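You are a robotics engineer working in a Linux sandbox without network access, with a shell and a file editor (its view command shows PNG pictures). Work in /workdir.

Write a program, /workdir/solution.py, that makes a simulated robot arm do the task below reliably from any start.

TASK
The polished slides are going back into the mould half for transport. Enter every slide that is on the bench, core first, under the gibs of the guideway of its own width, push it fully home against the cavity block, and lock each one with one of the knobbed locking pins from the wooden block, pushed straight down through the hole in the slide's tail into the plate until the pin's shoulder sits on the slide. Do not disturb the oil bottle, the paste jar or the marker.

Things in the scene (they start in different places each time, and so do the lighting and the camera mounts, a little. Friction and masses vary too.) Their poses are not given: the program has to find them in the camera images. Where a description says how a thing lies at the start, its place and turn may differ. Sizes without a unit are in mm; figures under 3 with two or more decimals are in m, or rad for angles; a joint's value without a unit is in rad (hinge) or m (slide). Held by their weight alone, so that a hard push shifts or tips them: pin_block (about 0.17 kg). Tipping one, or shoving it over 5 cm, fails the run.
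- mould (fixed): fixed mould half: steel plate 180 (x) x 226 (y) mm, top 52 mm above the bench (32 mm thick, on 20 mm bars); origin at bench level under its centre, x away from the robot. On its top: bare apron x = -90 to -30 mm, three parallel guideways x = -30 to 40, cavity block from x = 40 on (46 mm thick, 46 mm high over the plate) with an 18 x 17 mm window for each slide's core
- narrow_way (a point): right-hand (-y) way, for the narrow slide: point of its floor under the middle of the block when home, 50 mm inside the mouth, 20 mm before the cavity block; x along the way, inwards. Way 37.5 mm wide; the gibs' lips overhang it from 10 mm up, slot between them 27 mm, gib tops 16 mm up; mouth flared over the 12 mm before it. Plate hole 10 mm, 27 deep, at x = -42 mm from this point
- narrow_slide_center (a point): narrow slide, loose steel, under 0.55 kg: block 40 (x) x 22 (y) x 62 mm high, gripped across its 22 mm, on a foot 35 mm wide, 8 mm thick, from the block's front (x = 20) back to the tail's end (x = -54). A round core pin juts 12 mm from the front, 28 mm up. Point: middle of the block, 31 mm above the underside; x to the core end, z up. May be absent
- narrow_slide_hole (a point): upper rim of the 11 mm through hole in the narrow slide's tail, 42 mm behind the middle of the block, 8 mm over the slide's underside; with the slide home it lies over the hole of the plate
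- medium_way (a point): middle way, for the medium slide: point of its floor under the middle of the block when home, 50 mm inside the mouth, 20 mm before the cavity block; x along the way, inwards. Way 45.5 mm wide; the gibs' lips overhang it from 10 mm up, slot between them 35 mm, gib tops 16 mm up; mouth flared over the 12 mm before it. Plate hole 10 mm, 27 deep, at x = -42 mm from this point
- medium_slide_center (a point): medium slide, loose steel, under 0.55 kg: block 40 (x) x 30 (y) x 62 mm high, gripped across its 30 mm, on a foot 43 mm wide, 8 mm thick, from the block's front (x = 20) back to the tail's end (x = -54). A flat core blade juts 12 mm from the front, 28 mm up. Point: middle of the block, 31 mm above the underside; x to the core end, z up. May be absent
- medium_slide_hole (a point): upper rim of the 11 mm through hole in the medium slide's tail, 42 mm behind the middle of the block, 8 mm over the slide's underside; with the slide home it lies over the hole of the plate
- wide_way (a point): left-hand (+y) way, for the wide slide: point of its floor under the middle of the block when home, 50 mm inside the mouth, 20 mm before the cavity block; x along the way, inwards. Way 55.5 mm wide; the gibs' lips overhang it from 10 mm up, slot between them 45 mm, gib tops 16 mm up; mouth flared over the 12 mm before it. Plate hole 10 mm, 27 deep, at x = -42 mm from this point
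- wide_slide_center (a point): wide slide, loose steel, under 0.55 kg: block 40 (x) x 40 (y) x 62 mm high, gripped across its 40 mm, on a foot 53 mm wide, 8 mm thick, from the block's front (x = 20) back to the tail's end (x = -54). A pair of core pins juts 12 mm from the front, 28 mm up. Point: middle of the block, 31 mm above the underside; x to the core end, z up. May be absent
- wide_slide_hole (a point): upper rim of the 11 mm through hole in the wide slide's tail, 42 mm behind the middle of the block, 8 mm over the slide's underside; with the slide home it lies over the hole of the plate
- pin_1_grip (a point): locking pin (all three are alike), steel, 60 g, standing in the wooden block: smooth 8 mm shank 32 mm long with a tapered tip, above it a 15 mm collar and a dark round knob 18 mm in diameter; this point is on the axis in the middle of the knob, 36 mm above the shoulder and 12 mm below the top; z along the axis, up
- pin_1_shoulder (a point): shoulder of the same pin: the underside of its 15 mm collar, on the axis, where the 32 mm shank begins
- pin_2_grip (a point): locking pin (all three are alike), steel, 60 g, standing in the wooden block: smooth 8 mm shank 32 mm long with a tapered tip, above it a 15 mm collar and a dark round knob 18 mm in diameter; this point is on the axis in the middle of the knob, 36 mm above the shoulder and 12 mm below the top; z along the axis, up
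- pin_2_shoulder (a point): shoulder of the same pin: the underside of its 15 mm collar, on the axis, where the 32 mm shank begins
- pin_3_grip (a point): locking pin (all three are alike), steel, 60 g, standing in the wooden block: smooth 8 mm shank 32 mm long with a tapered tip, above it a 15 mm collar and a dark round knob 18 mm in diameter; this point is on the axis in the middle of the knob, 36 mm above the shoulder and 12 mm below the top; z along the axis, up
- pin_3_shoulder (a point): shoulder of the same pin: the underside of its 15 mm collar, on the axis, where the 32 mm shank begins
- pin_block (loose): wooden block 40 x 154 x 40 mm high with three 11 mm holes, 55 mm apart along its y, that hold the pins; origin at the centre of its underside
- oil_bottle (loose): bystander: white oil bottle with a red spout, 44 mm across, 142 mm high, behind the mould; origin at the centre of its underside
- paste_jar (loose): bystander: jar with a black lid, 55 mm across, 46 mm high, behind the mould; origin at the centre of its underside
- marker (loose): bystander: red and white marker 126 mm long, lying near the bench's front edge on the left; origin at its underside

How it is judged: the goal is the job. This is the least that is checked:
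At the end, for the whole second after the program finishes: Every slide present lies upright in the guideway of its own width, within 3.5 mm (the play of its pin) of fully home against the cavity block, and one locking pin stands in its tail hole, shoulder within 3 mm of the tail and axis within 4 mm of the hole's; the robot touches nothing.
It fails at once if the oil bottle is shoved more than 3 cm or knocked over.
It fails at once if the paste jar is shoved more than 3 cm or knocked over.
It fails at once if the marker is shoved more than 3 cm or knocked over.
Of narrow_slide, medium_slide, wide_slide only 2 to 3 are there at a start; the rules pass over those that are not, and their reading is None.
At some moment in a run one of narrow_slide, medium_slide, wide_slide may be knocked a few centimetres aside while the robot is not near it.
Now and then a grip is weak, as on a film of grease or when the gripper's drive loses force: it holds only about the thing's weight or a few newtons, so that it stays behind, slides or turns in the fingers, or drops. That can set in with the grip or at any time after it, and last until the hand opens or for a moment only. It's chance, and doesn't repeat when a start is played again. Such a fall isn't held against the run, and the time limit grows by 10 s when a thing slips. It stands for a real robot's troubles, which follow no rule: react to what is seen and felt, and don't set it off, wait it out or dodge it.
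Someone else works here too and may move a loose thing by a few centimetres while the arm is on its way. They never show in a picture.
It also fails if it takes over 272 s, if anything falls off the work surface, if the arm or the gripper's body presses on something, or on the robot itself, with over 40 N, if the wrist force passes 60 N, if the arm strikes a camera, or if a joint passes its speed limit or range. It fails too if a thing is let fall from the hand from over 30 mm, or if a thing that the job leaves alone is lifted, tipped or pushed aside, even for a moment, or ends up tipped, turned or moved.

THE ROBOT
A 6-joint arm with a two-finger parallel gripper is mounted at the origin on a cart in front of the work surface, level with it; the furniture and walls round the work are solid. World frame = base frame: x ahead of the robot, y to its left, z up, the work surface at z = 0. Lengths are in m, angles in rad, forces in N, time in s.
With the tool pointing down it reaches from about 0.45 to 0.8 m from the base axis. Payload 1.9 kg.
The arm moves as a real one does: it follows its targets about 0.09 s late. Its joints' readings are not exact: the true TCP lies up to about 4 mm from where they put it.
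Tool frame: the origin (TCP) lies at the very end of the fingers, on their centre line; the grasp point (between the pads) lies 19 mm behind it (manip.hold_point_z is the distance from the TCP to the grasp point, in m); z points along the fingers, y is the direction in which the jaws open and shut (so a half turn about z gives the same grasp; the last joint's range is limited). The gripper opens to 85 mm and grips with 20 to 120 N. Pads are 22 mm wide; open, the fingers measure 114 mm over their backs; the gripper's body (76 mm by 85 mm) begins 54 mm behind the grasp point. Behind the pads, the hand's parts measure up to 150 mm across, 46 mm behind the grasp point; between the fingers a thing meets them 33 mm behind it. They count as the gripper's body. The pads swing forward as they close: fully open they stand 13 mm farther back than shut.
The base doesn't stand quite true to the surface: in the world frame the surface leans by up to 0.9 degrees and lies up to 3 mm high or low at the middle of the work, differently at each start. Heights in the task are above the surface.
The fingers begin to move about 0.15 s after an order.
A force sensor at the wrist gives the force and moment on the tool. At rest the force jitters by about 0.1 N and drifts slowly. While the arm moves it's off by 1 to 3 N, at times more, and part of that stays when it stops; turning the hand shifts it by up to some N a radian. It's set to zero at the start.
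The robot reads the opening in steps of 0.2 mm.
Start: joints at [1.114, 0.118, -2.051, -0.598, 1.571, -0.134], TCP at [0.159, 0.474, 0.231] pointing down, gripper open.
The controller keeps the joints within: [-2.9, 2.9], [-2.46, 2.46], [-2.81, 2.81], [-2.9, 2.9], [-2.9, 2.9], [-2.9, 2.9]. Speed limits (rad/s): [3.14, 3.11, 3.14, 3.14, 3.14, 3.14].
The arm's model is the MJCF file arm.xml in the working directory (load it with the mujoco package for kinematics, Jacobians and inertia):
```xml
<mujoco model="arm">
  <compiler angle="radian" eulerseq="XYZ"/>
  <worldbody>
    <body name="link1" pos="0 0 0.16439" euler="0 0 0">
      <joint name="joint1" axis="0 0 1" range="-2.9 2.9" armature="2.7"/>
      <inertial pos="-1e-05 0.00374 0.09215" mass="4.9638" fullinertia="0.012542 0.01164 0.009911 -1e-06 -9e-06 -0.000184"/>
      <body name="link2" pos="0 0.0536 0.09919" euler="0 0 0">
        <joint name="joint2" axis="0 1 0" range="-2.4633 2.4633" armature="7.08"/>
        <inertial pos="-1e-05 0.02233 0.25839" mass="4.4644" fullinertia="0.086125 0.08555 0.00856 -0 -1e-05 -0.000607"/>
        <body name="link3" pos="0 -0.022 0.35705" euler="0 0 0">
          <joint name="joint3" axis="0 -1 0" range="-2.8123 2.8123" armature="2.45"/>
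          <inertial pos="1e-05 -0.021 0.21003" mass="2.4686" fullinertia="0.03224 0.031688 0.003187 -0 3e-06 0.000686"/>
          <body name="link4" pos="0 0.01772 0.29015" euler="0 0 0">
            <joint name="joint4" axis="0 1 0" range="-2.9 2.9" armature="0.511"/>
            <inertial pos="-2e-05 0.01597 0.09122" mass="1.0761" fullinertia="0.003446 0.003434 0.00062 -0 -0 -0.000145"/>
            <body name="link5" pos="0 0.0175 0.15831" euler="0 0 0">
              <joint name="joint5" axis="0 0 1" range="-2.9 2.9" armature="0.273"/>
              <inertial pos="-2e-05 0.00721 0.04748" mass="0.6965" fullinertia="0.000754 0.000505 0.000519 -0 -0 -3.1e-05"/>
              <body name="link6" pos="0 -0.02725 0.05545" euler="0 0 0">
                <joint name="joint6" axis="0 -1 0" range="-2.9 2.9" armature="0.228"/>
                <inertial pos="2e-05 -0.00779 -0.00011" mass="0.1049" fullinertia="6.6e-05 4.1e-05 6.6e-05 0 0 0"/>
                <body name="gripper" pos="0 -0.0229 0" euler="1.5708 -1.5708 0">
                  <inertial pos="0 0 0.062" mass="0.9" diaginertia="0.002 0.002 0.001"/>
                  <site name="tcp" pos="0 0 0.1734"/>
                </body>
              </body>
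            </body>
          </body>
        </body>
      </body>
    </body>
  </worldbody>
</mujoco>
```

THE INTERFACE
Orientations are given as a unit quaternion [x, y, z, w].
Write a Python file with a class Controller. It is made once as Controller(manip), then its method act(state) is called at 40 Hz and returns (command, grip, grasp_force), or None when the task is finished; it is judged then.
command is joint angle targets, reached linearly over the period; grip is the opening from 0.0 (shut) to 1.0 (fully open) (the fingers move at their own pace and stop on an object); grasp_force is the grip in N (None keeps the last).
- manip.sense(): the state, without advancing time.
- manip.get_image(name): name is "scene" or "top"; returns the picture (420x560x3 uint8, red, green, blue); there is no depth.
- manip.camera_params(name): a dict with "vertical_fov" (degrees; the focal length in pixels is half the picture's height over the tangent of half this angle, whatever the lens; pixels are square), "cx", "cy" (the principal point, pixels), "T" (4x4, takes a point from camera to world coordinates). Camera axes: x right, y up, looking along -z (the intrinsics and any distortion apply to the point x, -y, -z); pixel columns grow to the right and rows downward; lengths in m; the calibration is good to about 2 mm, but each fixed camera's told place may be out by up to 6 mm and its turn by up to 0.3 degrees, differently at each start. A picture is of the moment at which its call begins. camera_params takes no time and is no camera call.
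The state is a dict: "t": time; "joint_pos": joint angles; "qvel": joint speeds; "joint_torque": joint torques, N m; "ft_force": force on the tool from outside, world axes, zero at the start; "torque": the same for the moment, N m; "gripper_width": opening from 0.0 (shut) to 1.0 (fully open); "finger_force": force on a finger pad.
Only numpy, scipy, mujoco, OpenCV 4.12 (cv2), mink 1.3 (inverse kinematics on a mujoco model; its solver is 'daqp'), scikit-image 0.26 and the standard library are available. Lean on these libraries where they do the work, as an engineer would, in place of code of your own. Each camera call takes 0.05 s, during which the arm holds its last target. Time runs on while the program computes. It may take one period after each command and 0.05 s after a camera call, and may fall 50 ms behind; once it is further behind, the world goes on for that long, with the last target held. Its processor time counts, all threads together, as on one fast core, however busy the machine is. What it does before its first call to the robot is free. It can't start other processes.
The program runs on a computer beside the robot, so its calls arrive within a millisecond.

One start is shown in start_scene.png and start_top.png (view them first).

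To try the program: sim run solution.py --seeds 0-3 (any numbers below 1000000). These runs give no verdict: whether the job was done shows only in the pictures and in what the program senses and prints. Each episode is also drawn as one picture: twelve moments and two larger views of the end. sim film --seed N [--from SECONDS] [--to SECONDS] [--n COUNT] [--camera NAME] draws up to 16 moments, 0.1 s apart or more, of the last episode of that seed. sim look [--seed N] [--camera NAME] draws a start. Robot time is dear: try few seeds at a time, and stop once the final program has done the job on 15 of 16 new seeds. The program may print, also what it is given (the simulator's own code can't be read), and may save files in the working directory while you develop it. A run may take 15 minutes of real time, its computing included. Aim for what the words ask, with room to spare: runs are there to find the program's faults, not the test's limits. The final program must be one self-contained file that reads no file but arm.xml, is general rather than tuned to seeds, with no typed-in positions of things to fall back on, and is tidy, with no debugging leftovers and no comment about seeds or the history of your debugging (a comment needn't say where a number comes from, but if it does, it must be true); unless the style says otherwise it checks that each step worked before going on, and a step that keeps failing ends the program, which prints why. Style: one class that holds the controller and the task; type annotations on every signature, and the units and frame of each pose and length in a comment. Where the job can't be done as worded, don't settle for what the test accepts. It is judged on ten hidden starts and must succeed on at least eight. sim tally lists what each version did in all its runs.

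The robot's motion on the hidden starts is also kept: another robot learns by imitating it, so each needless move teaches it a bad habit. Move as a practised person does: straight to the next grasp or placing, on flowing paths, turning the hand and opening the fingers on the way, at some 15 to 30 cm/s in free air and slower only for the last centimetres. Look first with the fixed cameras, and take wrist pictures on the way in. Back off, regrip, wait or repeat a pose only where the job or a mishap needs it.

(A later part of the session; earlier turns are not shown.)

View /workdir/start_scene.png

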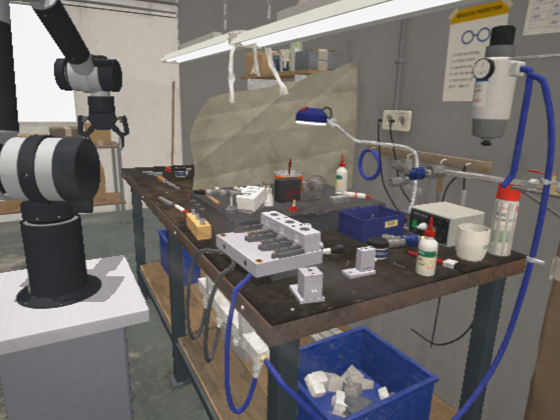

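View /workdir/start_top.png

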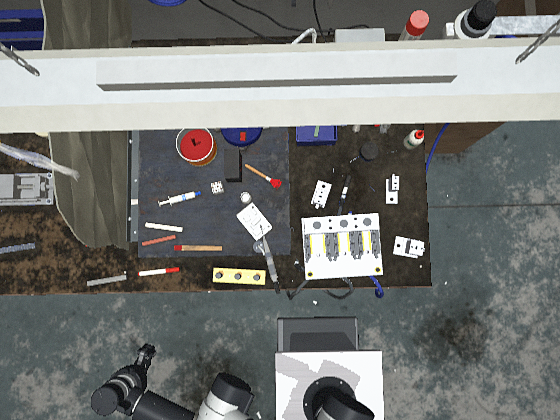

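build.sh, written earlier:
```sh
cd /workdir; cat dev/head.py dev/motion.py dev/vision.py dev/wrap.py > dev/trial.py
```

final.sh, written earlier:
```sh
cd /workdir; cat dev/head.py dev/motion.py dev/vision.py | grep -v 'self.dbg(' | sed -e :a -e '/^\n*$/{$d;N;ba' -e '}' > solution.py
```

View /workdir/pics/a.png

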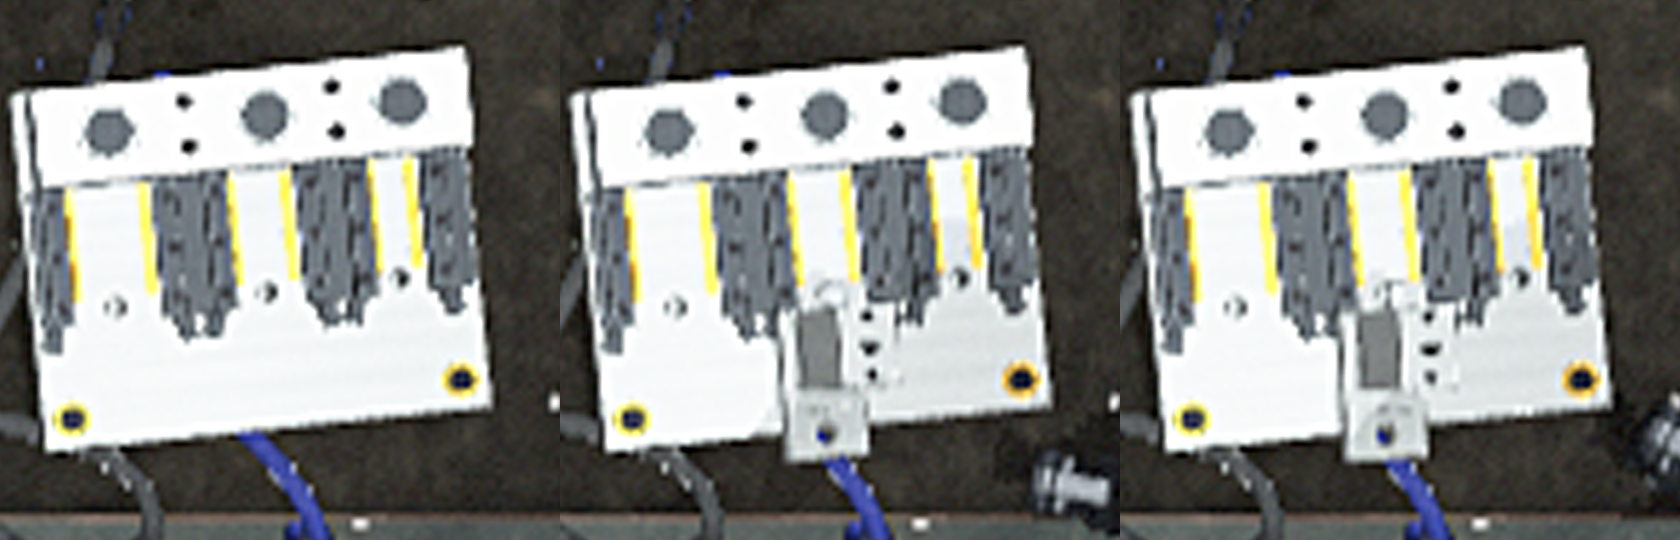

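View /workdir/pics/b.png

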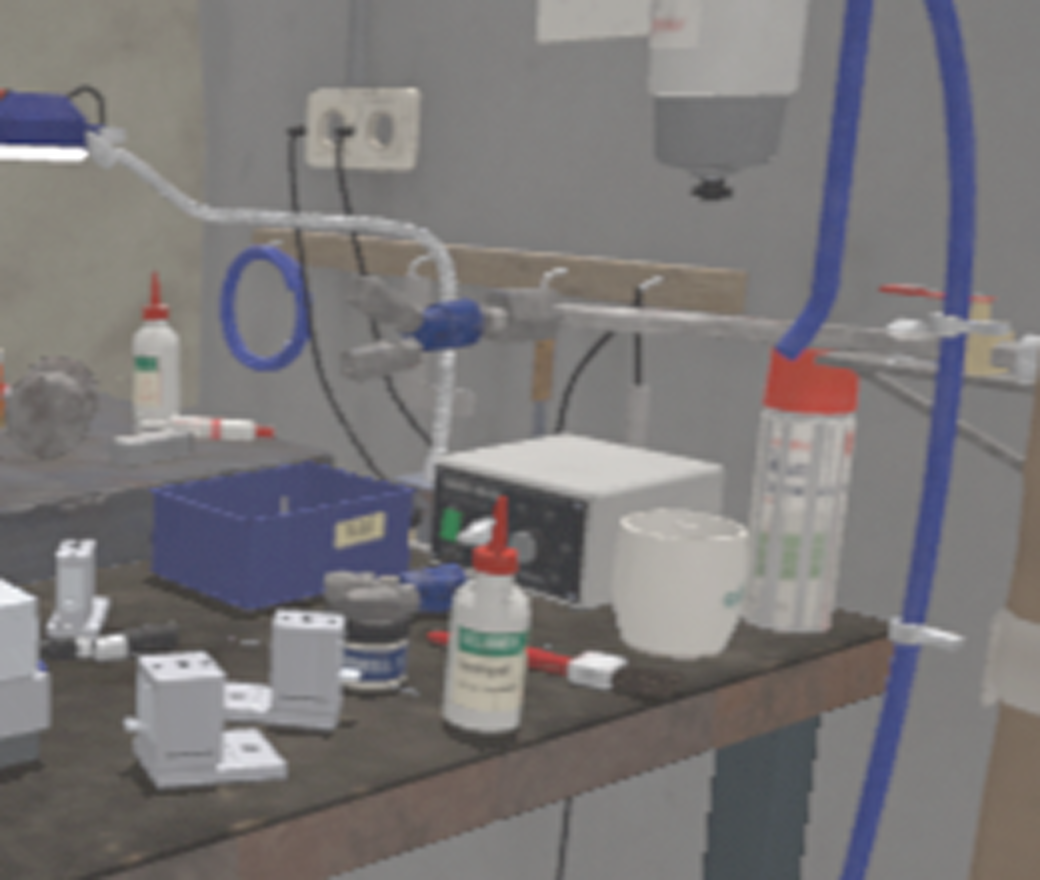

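```bash
cd /workdir; python - <<'E'
import sys; sys.path.insert(0,'dev')
from common import *
np.set_printoptions(precision=4,suppress=True)
d=readlog('424505'); c=d['cams'][0]
im=d['pic'][0][2]
cv2.imwrite('pics/a.png',cv2.resize(im[...,::-1],None,fx=2.5,fy=2.5,interpolation=cv2.INTER_CUBIC))
def ray(p,uv):
    f=210/np.tan(np.radians(p['vertical_fov'])/2); return p['T'][:3,3],p['T'][:3,:3]@np.array([(uv[0]-p['cx'])/f,-(uv[1]-p['cy'])/f,-1])
o=cv2.resize(im[100:200,300:460,::-1],None,fx=8,fy=8,interpolation=cv2.INTER_CUBIC)
for uv in [(387,170.5),(389,154),(412.5,161),(440,159)]:
    a,r=ray(c['scene'],uv)
    for x in np.arange(.7,.91,.04):
        X=a+r*(x-a[0])/r[0]; q=proj(c['top'],X); print(uv,X,q)
        cv2.circle(o,tuple(((q+.5-(300,100))*8).astype(int)),3,(0,255,0),-1)
cv2.imwrite('pics/b.png',o)
print(c['top']['T'],c['scene']['T'])
E
ls logs | wc -l
```

View /workdir/pics/a.png

View /workdir/pics/b.png

```text
(387, 170.5) [ 0.7    -0.2167  0.214 ] [417.3178 155.1891]
(387, 170.5) [ 0.74   -0.1751  0.2048] [399.9252 141.7311]
(387, 170.5) [ 0.78   -0.1336  0.1955] [382.9177 128.5712]
(387, 170.5) [ 0.82   -0.092   0.1863] [366.2829 115.6995]
(387, 170.5) [ 0.86   -0.0504  0.1771] [350.0084 103.1068]
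(387, 170.5) [ 0.9    -0.0088  0.1679] [334.0828  90.784 ]
(389, 154) [ 0.7    -0.2215  0.2538] [422.9563 151.6669]
(389, 154) [ 0.74   -0.1803  0.2469] [405.2508 137.5906]
(389, 154) [ 0.78  -0.139  0.24 ] [387.8868 123.7858]
(389, 154) [ 0.82   -0.0977  0.2331] [370.8546 110.2447]
(389, 154) [ 0.86   -0.0564  0.2262] [354.1446  96.9599]
(389, 154) [ 0.9    -0.0151  0.2193] [337.7479  83.9241]
(412.5, 161) [ 0.7    -0.2945  0.2446] [450.6763 151.5312]
(412.5, 161) [ 0.74   -0.2575  0.2371] [434.3947 137.5354]
(412.5, 161) [ 0.78   -0.2204  0.2297] [418.436  123.8172]
(412.5, 161) [ 0.82   -0.1834  0.2222] [402.7908 110.3685]
(412.5, 161) [ 0.86   -0.1463  0.2148] [387.4498  97.1813]
(412.5, 161) [ 0.9    -0.1092  0.2073] [372.4043  84.2481]
(440, 159) [ 0.7    -0.3675  0.256 ] [481.0349 149.5304]
(440, 159) [ 0.74   -0.3347  0.2492] [466.0275 135.2827]
(440, 159) [ 0.78   -0.3019  0.2424] [451.3029 121.3036]
(440, 159) [ 0.82   -0.2691  0.2356] [436.8534 107.5855]
(440, 159) [ 0.86   -0.2362  0.2289] [422.6713  94.1214]
(440, 159) [ 0.9    -0.2034  0.2221] [408.7493  80.9041]
[[-0.0279  0.9937 -0.1085  0.4245]
 [-0.9992 -0.0307 -0.025   0.0996]
 [-0.0282  0.1077  0.9938  1.4841]
 [ 0.      0.      0.      1.    ]] [[ 0.8707  0.1472 -0.4692  0.0106]
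 [-0.4907  0.1974 -0.8487 -0.9332]
 [-0.0323  0.9692  0.2441  0.3729]
 [ 0.      0.      0.      1.    ]]
25
```

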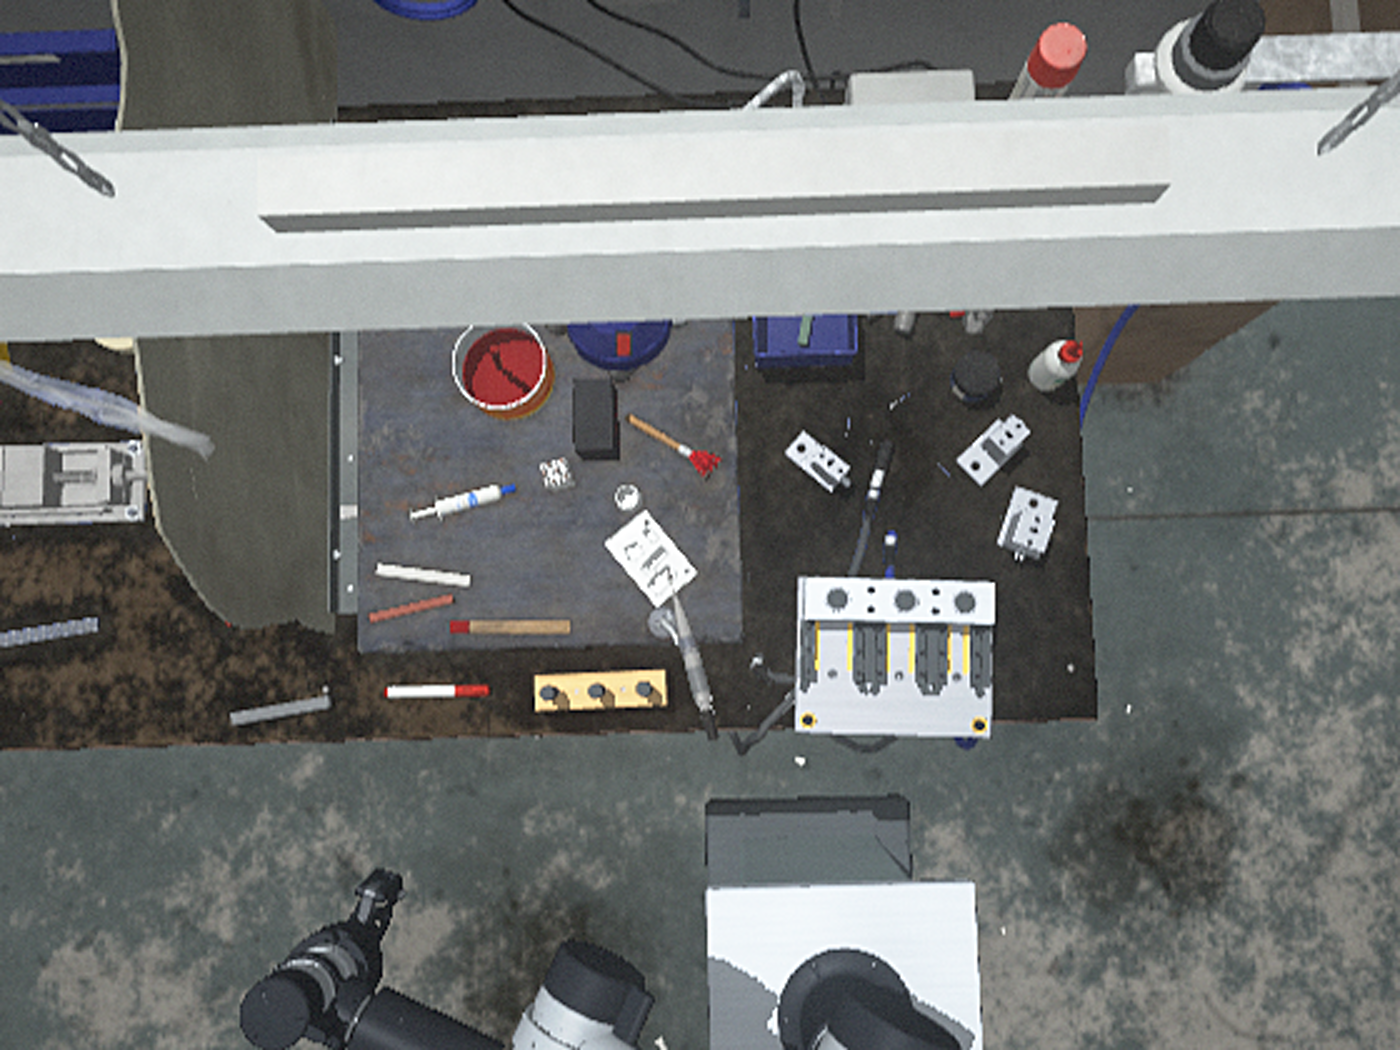

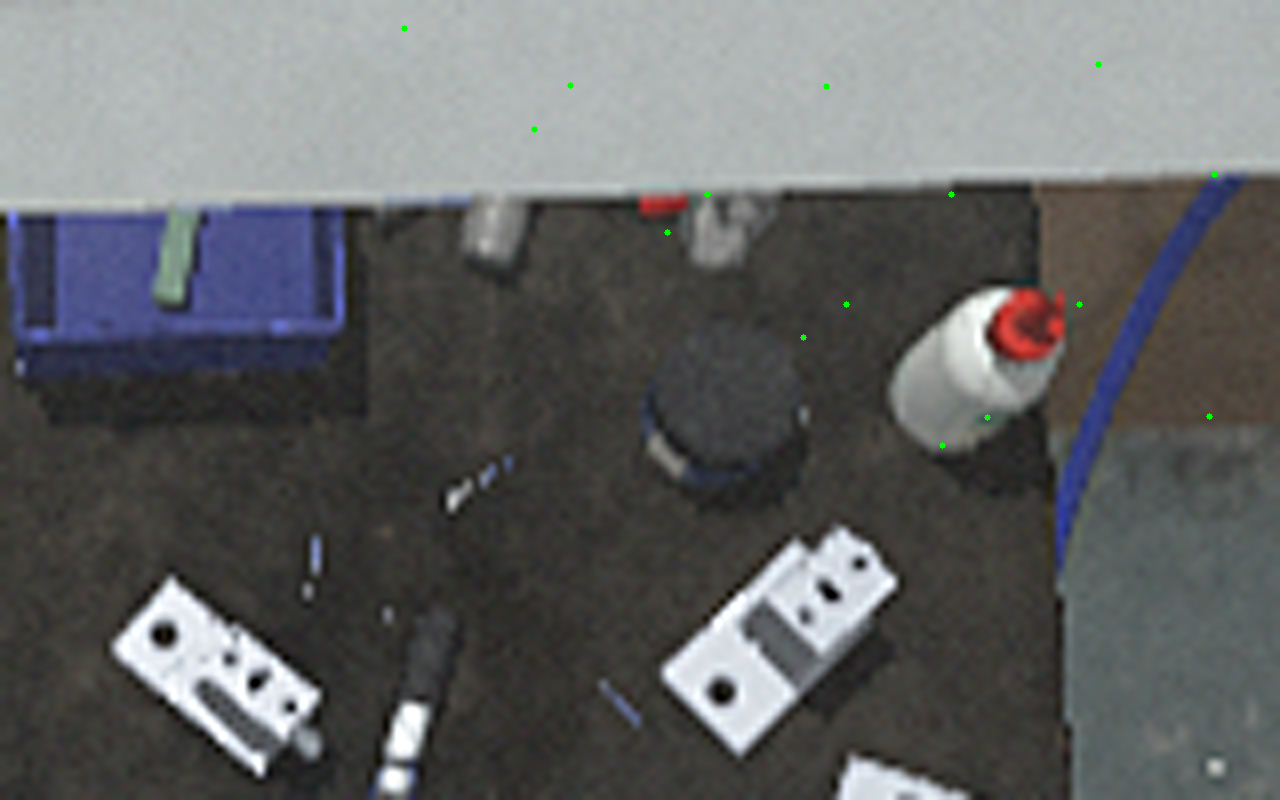

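```bash
cd /workdir; cat > dev/t3.py <<'E'
import sys,os; sys.path.insert(0,'dev'); sys.path.insert(0,'.')
from common import *
import solution as S
np.set_printoptions(precision=1,suppress=True,linewidth=200)
rows=[]
for f in sorted(glob.glob('logs/*.pkl')):
    k=os.path.basename(f)[:-4]; d=readlog(k)
    if not d['pic']: continue
    c=d['cams'][0]; p=c['top']; im=d['pic'][0][2]
    po=[x[4] for x in d['pic'] if 'mould' in x[4]]
    if not po: continue
    m=po[0]['mould']; R=np.array([[np.cos(m[3]),-np.sin(m[3])],[np.sin(m[3]),np.cos(m[3])]])
    holes=np.array([m[:2]+R@(-.022,y) for y in S.WAY_Y.values()])
    e=[]; prev=''
    for r in d['log']:
        if r['tag']=='lock/release' and prev!=r['tag']:
            dd=r['tcp'][:2]-holes; e.append(dd[np.argmin(np.linalg.norm(dd,axis=1))])
        prev=r['tag']
    g=rect(im,p,0.,.05,.25,-.25,.25,.0005).astype(float).mean(2)
    xs=np.arange(.25,.05,-.0005); ys=np.arange(.25,-.25,-.0005)
    def edge(prof,ax,sign):
        gr=cv2.GaussianBlur(sign*np.gradient(prof)[None],(0,0),3)[0]; return ax[gr.argmax()]
    fx=[edge(g[:,(abs(ys-y)<.02)].mean(1),xs,1) for y in(.08,-.08)]
    row=g[abs(xs-fx[0]+.03)<.02].mean(0)
    E=np.mean(e,0)*1e3 if e else np.full(2,np.nan)
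    rows.append(np.r_[E,1e3*np.array(fx+[edge(row,ys,1),edge(row,ys,-1)])]); print(k,rows[-1],m[:2]*1e3)
A=np.array(rows); A=A[~np.isnan(A[:,0])]
x=A[:,2:4].mean(1); y=A[:,4:6].mean(1); yaw=(A[:,2]-A[:,3])/160
print('sd e',A[:,:2].std(0),'mean',A[:,:2].mean(0),'sd e+cart',(A[:,0]+x).std(),(A[:,1]+y).std(),(A[:,1]+y-yaw*350).std(),'mean',(A[:,0]+x).mean(),(A[:,1]+y).mean(), np.corrcoef(A[:,0],x)[0,1],np.corrcoef(A[:,1],y)[0,1])
E
python dev/t3.py; grep -n -i -B2 -A3 'elbow' dev/v1.py dev/t*.py | grep -v trial | head -40; cd /workdir; python - <<'E'
import solution as S, numpy as np, mujoco
c=S.Controller.__new__(S.Controller); c.model=mujoco.MjModel.from_xml_path('arm.xml'); c.data=mujoco.MjData(c.model); c.joints=np.array([0,.1,-2,-.6,1.57,0.])
class M: hold_point_z=.019
c.manip=M
for r in (.34,.36,.38,.40,.42,.45):
    q=c._solve(np.array([r,0,.098,0,0])); print(r,q.round(2),np.linalg.norm((c.data.xpos[4]-c.data.xpos[2])[[0,2]]).round(3),c.data.xpos[4].round(3))
E
```

```text
371411 [   0.5   -6.6  107.5  154.   164.  -150. ] [506.7  -6.8]
385058 [   4.3   -6.   148.   148.5  163.5 -153.5] [ 495.8 -132. ]
385319 [   2.2   -4.7  152.   151.5  164.5 -152. ] [499.3  -1.3]
387785 [  -3.9   -8.7  155.5  156.   165.5 -150.5] [509.7   0.7]
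387829 [  10.    -0.9  143.5  143.5  157.5 -159. ] [413.8 -21.5]
394937 [   nan    nan  153.5  154.   170.5 -144. ] [ 474.9 -106.4]
395005 [   3.7   -4.   149.5  150.5  162.  -154. ] [516.5  -7. ]
395833 [   3.3   -1.6  151.   150.   160.5 -155. ] [520.4 -10.3]
396295 [   5.     4.   147.   146.   153.5 -164.5] [483.1 -24. ]
398252 [  -0.8    5.5  151.   151.   153.  -163.5] [419.8 -34. ]
401147 [  -1.6   -1.7  155.5  155.   160.5 -155. ] [493.1 -27.5]
402014 [   2.7    1.8  148.5  149.   158.  -161. ] [502.2  -7.1]
408000 [  -3.5   -2.   157.5  157.   163.5 -155. ] [533.3 -29. ]
409878 [   0.3   -1.4  154.   155.   158.5 -157. ] [516.9  -7.9]
411240 [   8.5   -4.8  144.5  145.5  162.5 -154. ] [438.2 -53.2]
412208 [   5.4    5.7  146.5  146.5  152.  -167.5] [449.3 -44.1]
419137 [   1.8    2.3  150.   151.   155.  -163.5] [ 430.6 -134.3]
423255 [   2.    -3.6  149.5  149.5  162.5 -154.5] [468.6 -43. ]
424505 [   nan    nan  157.   158.5  162.5 -154. ] [424.1 -65.4]
430489 [   2.3    0.4  147.5  148.   159.  -159. ] [594.7 -94.2]
431972 [  -1.6   -1.8  154.5  154.   162.  -157. ] [529.3  -7.4]
433858 [   8.3   -2.   144.   144.   163.  -155. ] [522.  -17.1]
436967 [   7.8   -7.7  146.   146.   167.  -150.5] [506.8   1.8]
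438003 [  -1.    -5.6  153.   152.5  165.5 -153.5] [527.4 -10.9]
sd e [3.8 3.9] mean [ 2.5 -2. ] sd e+cart 4.613650415677001 1.1975656562734132 21.270810774060408 mean 151.62118201268964 0.04489575774312256 -0.5626108250640124 -0.9653605205641578
--
0.34 [-0.2   0.4  -2.81 -1.64  1.57 -0.2 ] 0.123 [0.127 0.025 0.303]
0.36 [-0.19  0.4  -2.74 -1.57  1.57 -0.19] 0.142 [0.147 0.022 0.303]
0.38 [-0.18  0.4  -2.67 -1.5   1.57 -0.18] 0.162 [0.166 0.02  0.303]
0.4 [-0.17  0.41 -2.6  -1.44  1.57 -0.17] 0.182 [0.186 0.018 0.303]
0.42 [-0.16  0.43 -2.53 -1.39  1.57 -0.16] 0.201 [0.206 0.017 0.303]
0.45 [-0.15  0.46 -2.43 -1.32  1.57 -0.15] 0.231 [0.236 0.014 0.302]
```

```bash
cd /tmp; cp -r /workdir/dev /tmp/dev_before_cart; cat > e8.py <<'E'
from ed import F
import re
h=F('head.py'); m=F('motion.py'); v=F('vision.py')
# ---- one camera only
h.r('''View = tuple[str, Array, Array, Array]      # camera, picture, background, usable pixels''',
    '''View = tuple[Array, Array, Array]           # picture, background, usable pixels''')
h.r('''They differ by some mm, learnt from the contacts.
''','''They differ by some mm, which are learnt from
where the robot's cart is seen and then from the contacts.
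''')
h.r('''# The left of the bench (seen frame, m) is taken up by a tray and tools, which are passed over.
CLUTTER_Y, CLUTTER_TOP = 0.16, 0.135
''','''# Furniture (world frame), m.  The tray and tools on the left of the bench are passed over; an air
# pipe ends over the back of the bench, at the height of the hand's body.
CLUTTER_Y, CLUTTER_TOP = 0.16, 0.135
PIPE_END, PIPE_RADIUS = np.array([0.775, -0.155, 0.23]), 0.025  # measured in the pictures
CART_FRONT, CART_SIDE = 0.1535, 0.158       # edges of the cart's top plate, measured likewise
''')
s=h if 'self.cameras: dict' in h.s else m
a=s.s.index('        self.cameras: dict'); b=s.s.index('\n        self.state = manip.sense()')
s.s=s.s[:a]+'''        told = manip.camera_params("top")
        self.camera = np.array(told["T"])                   # camera frame to seen frame
        self.focal = PICTURE[0] / 2 / np.tan(np.radians(told["vertical_fov"]) / 2)      # pixels
        self.centre = np.array([told["cx"], told["cy"]])    # pixels
'''+s.s[b:]
for f in (m,v):
    f.s=re.sub(r'(_project|_window|_draw|_silhouette)\(("top"|camera), ',r'\1(',f.s)
    f.s=f.s.replace('self, camera: str, ','self, ')
v.fn('_project','''
    def _project(self, points: Array) -> Array:
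        """Pixel column and row of points (m, seen frame)."""
        local = (points - self.camera[:3, 3]) @ self.camera[:3, :3]
        return self.centre + self.focal * local[..., :2] / local[..., 2:] * (-1, 1)
''')
v.fn('_search','''
    def _search(self, view: View, shape: Shape, near: Array, radius: float,
                yaws: Iterable[float]) -> Array:
        """Best pose (seen frame) on a grid within radius (m) of near, among the yaws (rad)."""
        ticks = np.arange(-radius, radius + 1e-4, 0.003)
        grid = near[:3] + np.stack(np.broadcast_arrays(ticks[:, None], ticks, 0.0), axis=-1)
        shifts = self._project(grid) - self._project(near[:3])
        pad = int(np.abs(shifts).max() + np.linalg.norm(shape[0], axis=-1).max() / 0.0018) + 4
        corner = self._project(near[:3]).astype(int) - pad
        image, background, usable = (
            cv2.warpAffine(a.astype(np.float32), np.c_[np.eye(2), -corner], (2 * pad, 2 * pad))
            for a in view)
        ranges = [(0.7 * background - 0.05, background + 0.08), (0.65, 1), (0.3, 0.8), (0, 0.45)]
        cost = [(np.maximum(low - image, image - high) / 0.15).clip(0, 1) for low, high in ranges]
        gain = np.dstack([(cost[0] - tone) * usable for tone in cost[1:]])
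        tones = np.float32(shape[2] == np.arange(3)[:, None])
        best, most = near, -np.inf
        for yaw in yaws:
            pose = np.r_[near[:3], yaw]
            window = self._window(shape, pose, 0)
            template = tones @ self._draw(shape, pose, window.reshape(2, -1))
            match = cv2.matchTemplate(gain, template.T.reshape(*window.shape[1:], 3).copy(),
                                      cv2.TM_CCORR)
            score = cv2.remap(match, np.float32(shifts - corner + window[:, 0, 0]), None,
                              cv2.INTER_LINEAR)
            if score.max() > most:
                best, most = np.r_[grid.reshape(-1, 3)[score.argmax()], yaw], score.max()
        return best
''')
v.fn('_fit','''
    def _fit(self, view: View, shape: Shape, pose: Array, rounds: int,
             axes: Sequence[int] = (0, 1, 3)) -> tuple[Array, float, float]:
        """Refine the given axes of a pose (seen frame) by drawing the shape over the background.

        Each part's brightness is free within its tone.  Returns the pose, the evidence (about
        the number of pixels explained) and the share of what differs from the background
        round there that is explained.
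        """
        image, background, usable = view
        steps = np.diag([4e-4, 4e-4, 4e-4, 0.008])[list(axes)]
        low, high = np.array([(0.55, 1.0), (0.2, 0.95), (0.0, 0.5)])[shape[2]].T
        pixels = self._window(shape, pose, 4).reshape(2, -1)
        pixels = pixels[:, (pixels >= 0).all(0) & (pixels.T < image.shape[::-1]).all(1)]
        pixels = pixels[:, usable[pixels[1], pixels[0]]]
        behind = background[pixels[1], pixels[0]]
        change = image[pixels[1], pixels[0]] - behind
        weight = np.ones(len(behind), np.float32)
        for remaining in range(rounds, -1, -1):
            cover = self._draw(shape, pose, pixels)
            gram = (cover * weight) @ cover.T + 0.05 * np.eye(len(cover))
            shade = np.linalg.solve(gram, (cover * weight) @ (change + cover.sum(0) * behind)
                                    + 0.025 * (low + high)).clip(low, high)
            paint = np.float32(shade[:, None] - behind)
            error = change - (paint * cover).sum(0)
            weight = 1 / (1 + (error / 0.2) ** 2)
            if remaining:
                rates = np.array([(paint * (self._draw(shape, pose + step, pixels) - cover)).sum(0)
                                  for step in steps])
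                normal = (rates * weight) @ rates.T + 0.01 * np.eye(len(steps))
                pose = pose + np.linalg.solve(normal, (rates * weight) @ error).clip(-8, 8) @ steps
        before = float((change ** 2 / (change ** 2 + 0.04)).sum()) + 1e-6
        after = float((1 - weight).sum()) + 1e-6
        return pose, before - after, 1 - after / before
''')
v.fn('_under','''
    def _under(self, pixel: Array, height: float) -> Array:
        """Pose (yaw 0) on the bench under what a pixel shows at the given height (m)."""
        eye = self.camera[:3, 3]
        ray = self.camera[:3, :3] @ np.r_[(pixel - self.centre) / self.focal * (1, -1), -1]
        return np.r_[(eye + ray * (height - eye[2]) / ray[2])[:2], 0.0, 0.0]
''')
v.r('''        to_world, focal, _ = self.cameras["top"]
''','')
v.r("distance = to_world[2, 3]","distance = self.camera[2, 3]"); v.r("2 * radius * focal","2 * radius * self.focal")
v.r('return "top", ','return ',0)
v.r("self._fit([view], shape, self._search([view], shape, near, radius, yaws)[0], 7)","self._fit(view, shape, self._search(view, shape, near, radius, yaws), 7)")
v.r('''picture, side = (self.manip.get_image(camera) for camera in ("top", "scene"))''','''picture = self.manip.get_image("top")''')
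v.r('("top", image, dark, ','(image, dark, ',0)
v.r("(view[1] > 0.5)","(view[0] > 0.5)")
a=v.s.index("\n        # The scene camera errs"); b=v.s.index("        self.dbg('survey'")
v.s=v.s[:a]+v.s[b:]
v.r(", 'scene', (pose - mould) * 1e3,",",")
v.r("        self._find_bystanders(picture)\n","        self._find_bystanders(picture)\n        self._find_cart(image)\n")
v.r('''_, now, _, usable =''','now, _, usable ='); v.r("_, before, _, usable =","before, _, usable =")
v.r('view = "top", self._wood','view = self._wood'); v.r("self._fit([view], ","self._fit(view, ")
v.r("picture, view[3]","picture, view[2]"); v.r("_knob_shows(view[1],","_knob_shows(view[0],")
v.r('''self._fit([("top", image, self.background, usable)],''','''self._fit((image, self.background, usable),''')
v.r('''    def _uncovered(''','''    def _find_cart(self, image: Array) -> None:
        """The cart's bright plate stands true to the arm: its edges tell the camera's error."""
        front = np.linspace((CART_FRONT, -0.13, 0), (CART_FRONT, 0.13, 0), 40)
        left = np.linspace((0.06, CART_SIDE, 0), (0.135, CART_SIDE, 0), 20)
        ticks = np.arange(-0.024, 0.0241, 0.0005)       # m, outwards over an edge
        for edge, outwards in ((front, (1, 0, 0)), (left, (0, 1, 0)), (left * (1, -1, 1), (0, -1, 0))):
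            pixels = self._project(edge[:, None] + np.outer(ticks, outwards))
            strip = cv2.remap(image, np.float32(pixels), None, cv2.INTER_CUBIC)
            found = ticks[np.gradient(cv2.GaussianBlur(strip, (0, 0), 3, sigmaY=1), axis=1).argmin(1)]
            self.dbg('cart', np.median(found) * 1e3, np.mean(abs(found - np.median(found)) < 0.002))
            if np.mean(abs(found - np.median(found)) < 0.002) > 0.6:
                self._learn(np.r_[outwards, 0], -np.median(found), 0.0018)

    def _uncovered(''')
# ---- the pipe
m.r('''        opening = self._room(name, self._hold(slide, SLIDE_GRIP, 0, lean), WIDTH[name])
''','''        pick = self._hold(slide, SLIDE_GRIP, 0, lean)
        if lean and np.linalg.norm(self._from_pipe(pick[None])) < PIPE_RADIUS + BODY[1] + 0.012:
            return None
        opening = self._room(name, pick, WIDTH[name])
''')
m.r('''        return np.r_[[start], np.c_[track, z, yaw, lean], [goal]]
''','''        route = np.c_[track, z, yaw, lean]

        away = self._from_pipe(route)       # the wide knuckles pass the pipe at a distance
        gap = np.linalg.norm(away, axis=1)
        swerve = (PIPE_RADIUS + 0.075 - gap).clip(0) * self._ease((z - 0.085) / 0.035)
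        route[:, :2] += away * (swerve / gap)[:, None]
        return np.r_[[start], route, [goal]]

    @staticmethod
    def _from_pipe(poses: Array) -> Array:
        """Level vectors (m) from the air pipe's end to the hand's axis at each of the hand poses."""
        _, _, z, yaw, lean = poses.T
        reach = np.tan(lean) * (PIPE_END[2] - z)
        return poses[:, :2] + np.c_[reach * np.cos(yaw), reach * np.sin(yaw)] - PIPE_END[:2]
''')
m.r('''        moves = np.array([(0, side, 0, turn) for side in (0, 0.012, -0.012, 0.024, -0.024)
''','''        moves = np.array([(back, side, 0, turn) for back in (0, -0.024)
                          for side in (0, 0.012, -0.012, 0.024, -0.024)
''')
m.r("np.abs(moves) @ (0, 1, 0, 0.025)","np.abs(moves) @ (1, 1, 0, 0.025)")
m.r('''        raise RuntimeError("it is boxed in")''','''        self.unsure.add(name)
        raise RuntimeError("it is boxed in")''')
m.r('''        if np.linalg.norm(self.poses[name][:2] - before[:2]) < 0.004:''','''        if before[2] == 0 and np.linalg.norm(self.poses[name][:2] - before[:2]) < 0.004:''')
m.r("# If the thing turns out to be where it was, the finger met something beside it.","# If the thing turns out to be where it was, the finger met something on the bench.")
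m.r('''        in_flare = 0.04 if self.homed else 0.02     # m/s; the first slide may miss the flare
''','''        sure = self._doubt(np.r_[axes[:2, 1], 0, 0]) < 0.003
        in_flare = 0.04 if sure else 0.02       # m/s; the slide may miss the flare
''')
h.w(); m.w(); v.w()
E
python e8.py; cd /workdir; sh dev/final.sh; sh dev/build.sh; awk 'length>100' solution.py; grep -n 'camera\b\|"top"\|scene' solution.py | grep -v get_image; cat dev/t2.py | head -50
cat > dev/t4.py <<'E'
import sys,os,time; sys.path.insert(0,'dev'); sys.path.insert(0,'.')
from common import *
import solution as S
np.set_printoptions(precision=1,suppress=True,linewidth=200)
def make(k):
    d=readlog(k)
    class M:
        hold_point_z=.019
        def sense(_): return d['log'][0]
        def camera_params(_,n): return d['cams'][0][n]
        def get_image(_,n): return d['pic'][0][2]
    c=S.Controller(M()); c._survey(); return c,d
if __name__=='__main__':
  R_=[]
  for f in sorted(glob.glob('logs/*.pkl')):
    k=os.path.basename(f)[:-4]
    if not readlog(k)['pic']: continue
    t=time.process_time(); c,d=make(k); t=time.process_time()-t
    po=[x[4] for x in d['pic'] if 'mould' in x[4]]
    if not po: continue
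    m=po[0]['mould']; R=np.array([[np.cos(m[3]),-np.sin(m[3])],[np.sin(m[3]),np.cos(m[3])]])
    holes=np.array([m[:2]+R@(-.022,y) for y in S.WAY_Y.values()]); e=[]; prev=''
    for r in d['log']:
        if r['tag']=='lock/release' and prev!=r['tag']:
            dd=r['tcp'][:2]-holes; e.append(dd[np.argmin(np.linalg.norm(dd,axis=1))])
        prev=r['tag']
    E=np.mean(e,0)*1e3 if e else np.full(2,np.nan); R_.append(E-c.offset[:2]*1e3)
    print(k,c.offset[:2]*1e3,np.sqrt(np.diag(c.spread))[:2]*1e3,'res',R_[-1],'same',max(abs(c.poses[n]-po[0][n]).max() for n in c.poses).round(4),[(n,c._plan_grasp(n,c.poses[n]) is not None) for n in c.loose],round(t,2))
  print(np.nanmean(R_,0),np.nanstd(R_,0))
E
OMP_NUM_THREADS=1 python dev/t4.py
```

```text
        """Level vectors (m) from the air pipe's end to the hand's axis at each of the hand poses."""
        for edge, outwards in ((front, (1, 0, 0)), (left, (0, 1, 0)), (left * (1, -1, 1), (0, -1, 0))):
            found = ticks[np.gradient(cv2.GaussianBlur(strip, (0, 0), 3, sigmaY=1), axis=1).argmin(1)]
3:Things are found by drawing their shapes over the top camera's picture.  The slides are set
7:Frames: "seen" is the world frame as the top camera tells it, with the bench at z = 0; "arm" is
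80:        told = manip.camera_params("top")
81:        self.camera = np.array(told["T"])                   # camera frame to seen frame
591:        """Move the empty hand by the least that lets the top camera see the given places
884:        local = (points - self.camera[:3, 3]) @ self.camera[:3, :3]
994:        eye = self.camera[:3, 3]
995:        ray = self.camera[:3, :3] @ np.r_[(pixel - self.centre) / self.focal * (1, -1), -1]
1033:        """The cart's bright plate stands true to the arm: its edges tell the camera's error."""
1063:            distance = self.camera[2, 3] - max(a[2], b[2])
import sys,os; sys.path.insert(0,'/workdir/dev')
from t1 import *
for f in sorted(glob.glob('/workdir/logs/*.pkl')):
    k=os.path.basename(f)[:6]
    if k=='419412': continue
    d=readlog(k); out=[]
    c=Controller(Fake({'top_p':d['cams'][0]['top'],'scene_p':d['cams'][0]['scene'],'state':d['pic'][0][3],'top':[d['pic'][0][2]],'scene':[d['pic'][1][2]]}))
    c.dbg=lambda *a: a[0] in('round','knobfit') and out.append(a[1:])
    c._survey(); 
    for p in PIN_Y: c.pins=[p]+[q for q in PIN_Y if q!=p]; c._next_pin()
    print(k,*out)
    for n in c.loose:
        t=time.process_time(); p=c._plan_grasp(n,c.poses[n])
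        if p is None:
            s=c._plan_shift(n); print('      SHIFT',n,c._solve(s[0])[5],s[1:3],s[3]-c.poses[n],round(time.process_time()-t,3))
        elif p[2]-WIDTH[n]<.029: print('      tight',n,p[2]-WIDTH[n])
    # pin checks
    P=[p for p in d['pic'] if p[1]=='top']; c.state=P[-1][3]
    if d['log'][-1]['t']>30:
      c.homed=dict.fromkeys(c.loose); ref=[p for p in P if p[3]['joint_pos'][0]>.3 and p[0]>10]
      c.locked=dict.fromkeys(c.loose,ref[0][2]); c.dbg=lambda *a: print('         ',*a,end=';'); c._inspect(P[-1][2]); print()
371411 [-0.  -6.4] [1.7 1.2] res [ 0.5 -0.3] same 0.0 [('medium', True), ('narrow', True)] 0.59
385058 [ 4.7 -4.8] [1.7 1.2] res [-0.5 -1.2] same 0.0 [('wide', True), ('narrow', True)] 0.45
385319 [ 1.7 -5.7] [1.7 1.2] res [0.4 0.9] same 0.0 [('wide', True), ('medium', True), ('narrow', True)] 0.58
387785 [-1.7 -6.2] [1.7 1.2] res [-2.2 -2.5] same 0.0 [('wide', True), ('narrow', True), ('medium', False)] 0.58
387829 [8.6 0.5] [1.7 1.2] res [ 1.4 -1.3] same 0.0 [('wide', True), ('medium', True), ('narrow', True)] 0.7
394937 [ -0.  -11.5] [1.7 1.2] res [nan nan] same 0.0 [('medium', True), ('narrow', True)] 0.41
395005 [ 2.8 -3.4] [1.7 1.2] res [ 0.9 -0.6] same 0.0 [('medium', True), ('wide', True), ('narrow', True)] 0.69
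395833 [ 3.  -2.5] [1.7 1.2] res [0.3 0.9] same 0.0 [('wide', True), ('narrow', True)] 0.43
396295 [6.  5.2] [1.7 1.2] res [-1.  -1.2] same 0.0 [('wide', False), ('medium', True), ('narrow', True)] 0.68
398252 [2.2 4.5] [1.7 1.2] res [-2.9  1. ] same 0.0 [('wide', True), ('medium', True), ('narrow', False)] 0.6
401147 [-0.9 -2.6] [1.7 1.2] res [-0.7  0.9] same 0.0 [('narrow', True), ('medium', False), ('wide', True)] 0.57
402014 [4.1 1.4] [1.7 1.2] res [-1.4  0.4] same 0.0 [('medium', True), ('wide', True)] 0.56
408000 [-2.6 -3.4] [1.7 1.2] res [-0.9  1.4] same 0.0 [('wide', True), ('medium', True), ('narrow', True)] 0.57
409878 [-0.4 -0.2] [1.7 1.2] res [ 0.7 -1.2] same 0.0 [('medium', True), ('wide', True)] 0.58
411240 [ 7.3 -4. ] [1.7 1.2] res [ 1.2 -0.8] same 0.0 [('wide', True), ('medium', True)] 0.44
412208 [6.  6.8] [1.7 1.2] res [-0.6 -1.1] same 0.0 [('wide', True), ('medium', True), ('narrow', True)] 0.69
419137 [3.  3.7] [1.7 1.2] res [-1.3 -1.4] same 0.0 [('wide', True), ('medium', True)] 0.56
423255 [ 3.4 -4. ] [1.7 1.2] res [-1.5  0.4] same 0.0 [('medium', True), ('wide', True), ('narrow', True)] 0.6
424505 [-3.2 -4.1] [1.7 1.2] res [nan nan] same 0.0 [('wide', False), ('narrow', True), ('medium', True)] 0.68
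430489 [4.7 0.2] [1.7 1.2] res [-2.4  0.2] same 0.0 [('wide', True), ('medium', True)] 0.6
431972 [-0.  -2.7] [1.7 1.2] res [-1.6  0.9] same 0.0 [('medium', False), ('narrow', True), ('wide', True)] 0.61
433858 [ 8.6 -3.9] [1.7 1.2] res [-0.3  1.9] same 0.0 [('wide', True), ('narrow', True), ('medium', True)] 0.61
436967 [ 6.9 -7.3] [1.7 1.2] res [ 0.9 -0.4] same 0.0 [('wide', True), ('medium', True), ('narrow', True)] 0.6
438003 [ 0.9 -5.2] [1.7 1.2] res [-1.8 -0.4] same 0.0 [('wide', True), ('narrow', True)] 0.44
[-0.6 -0.2] [1.2 1.1]
```

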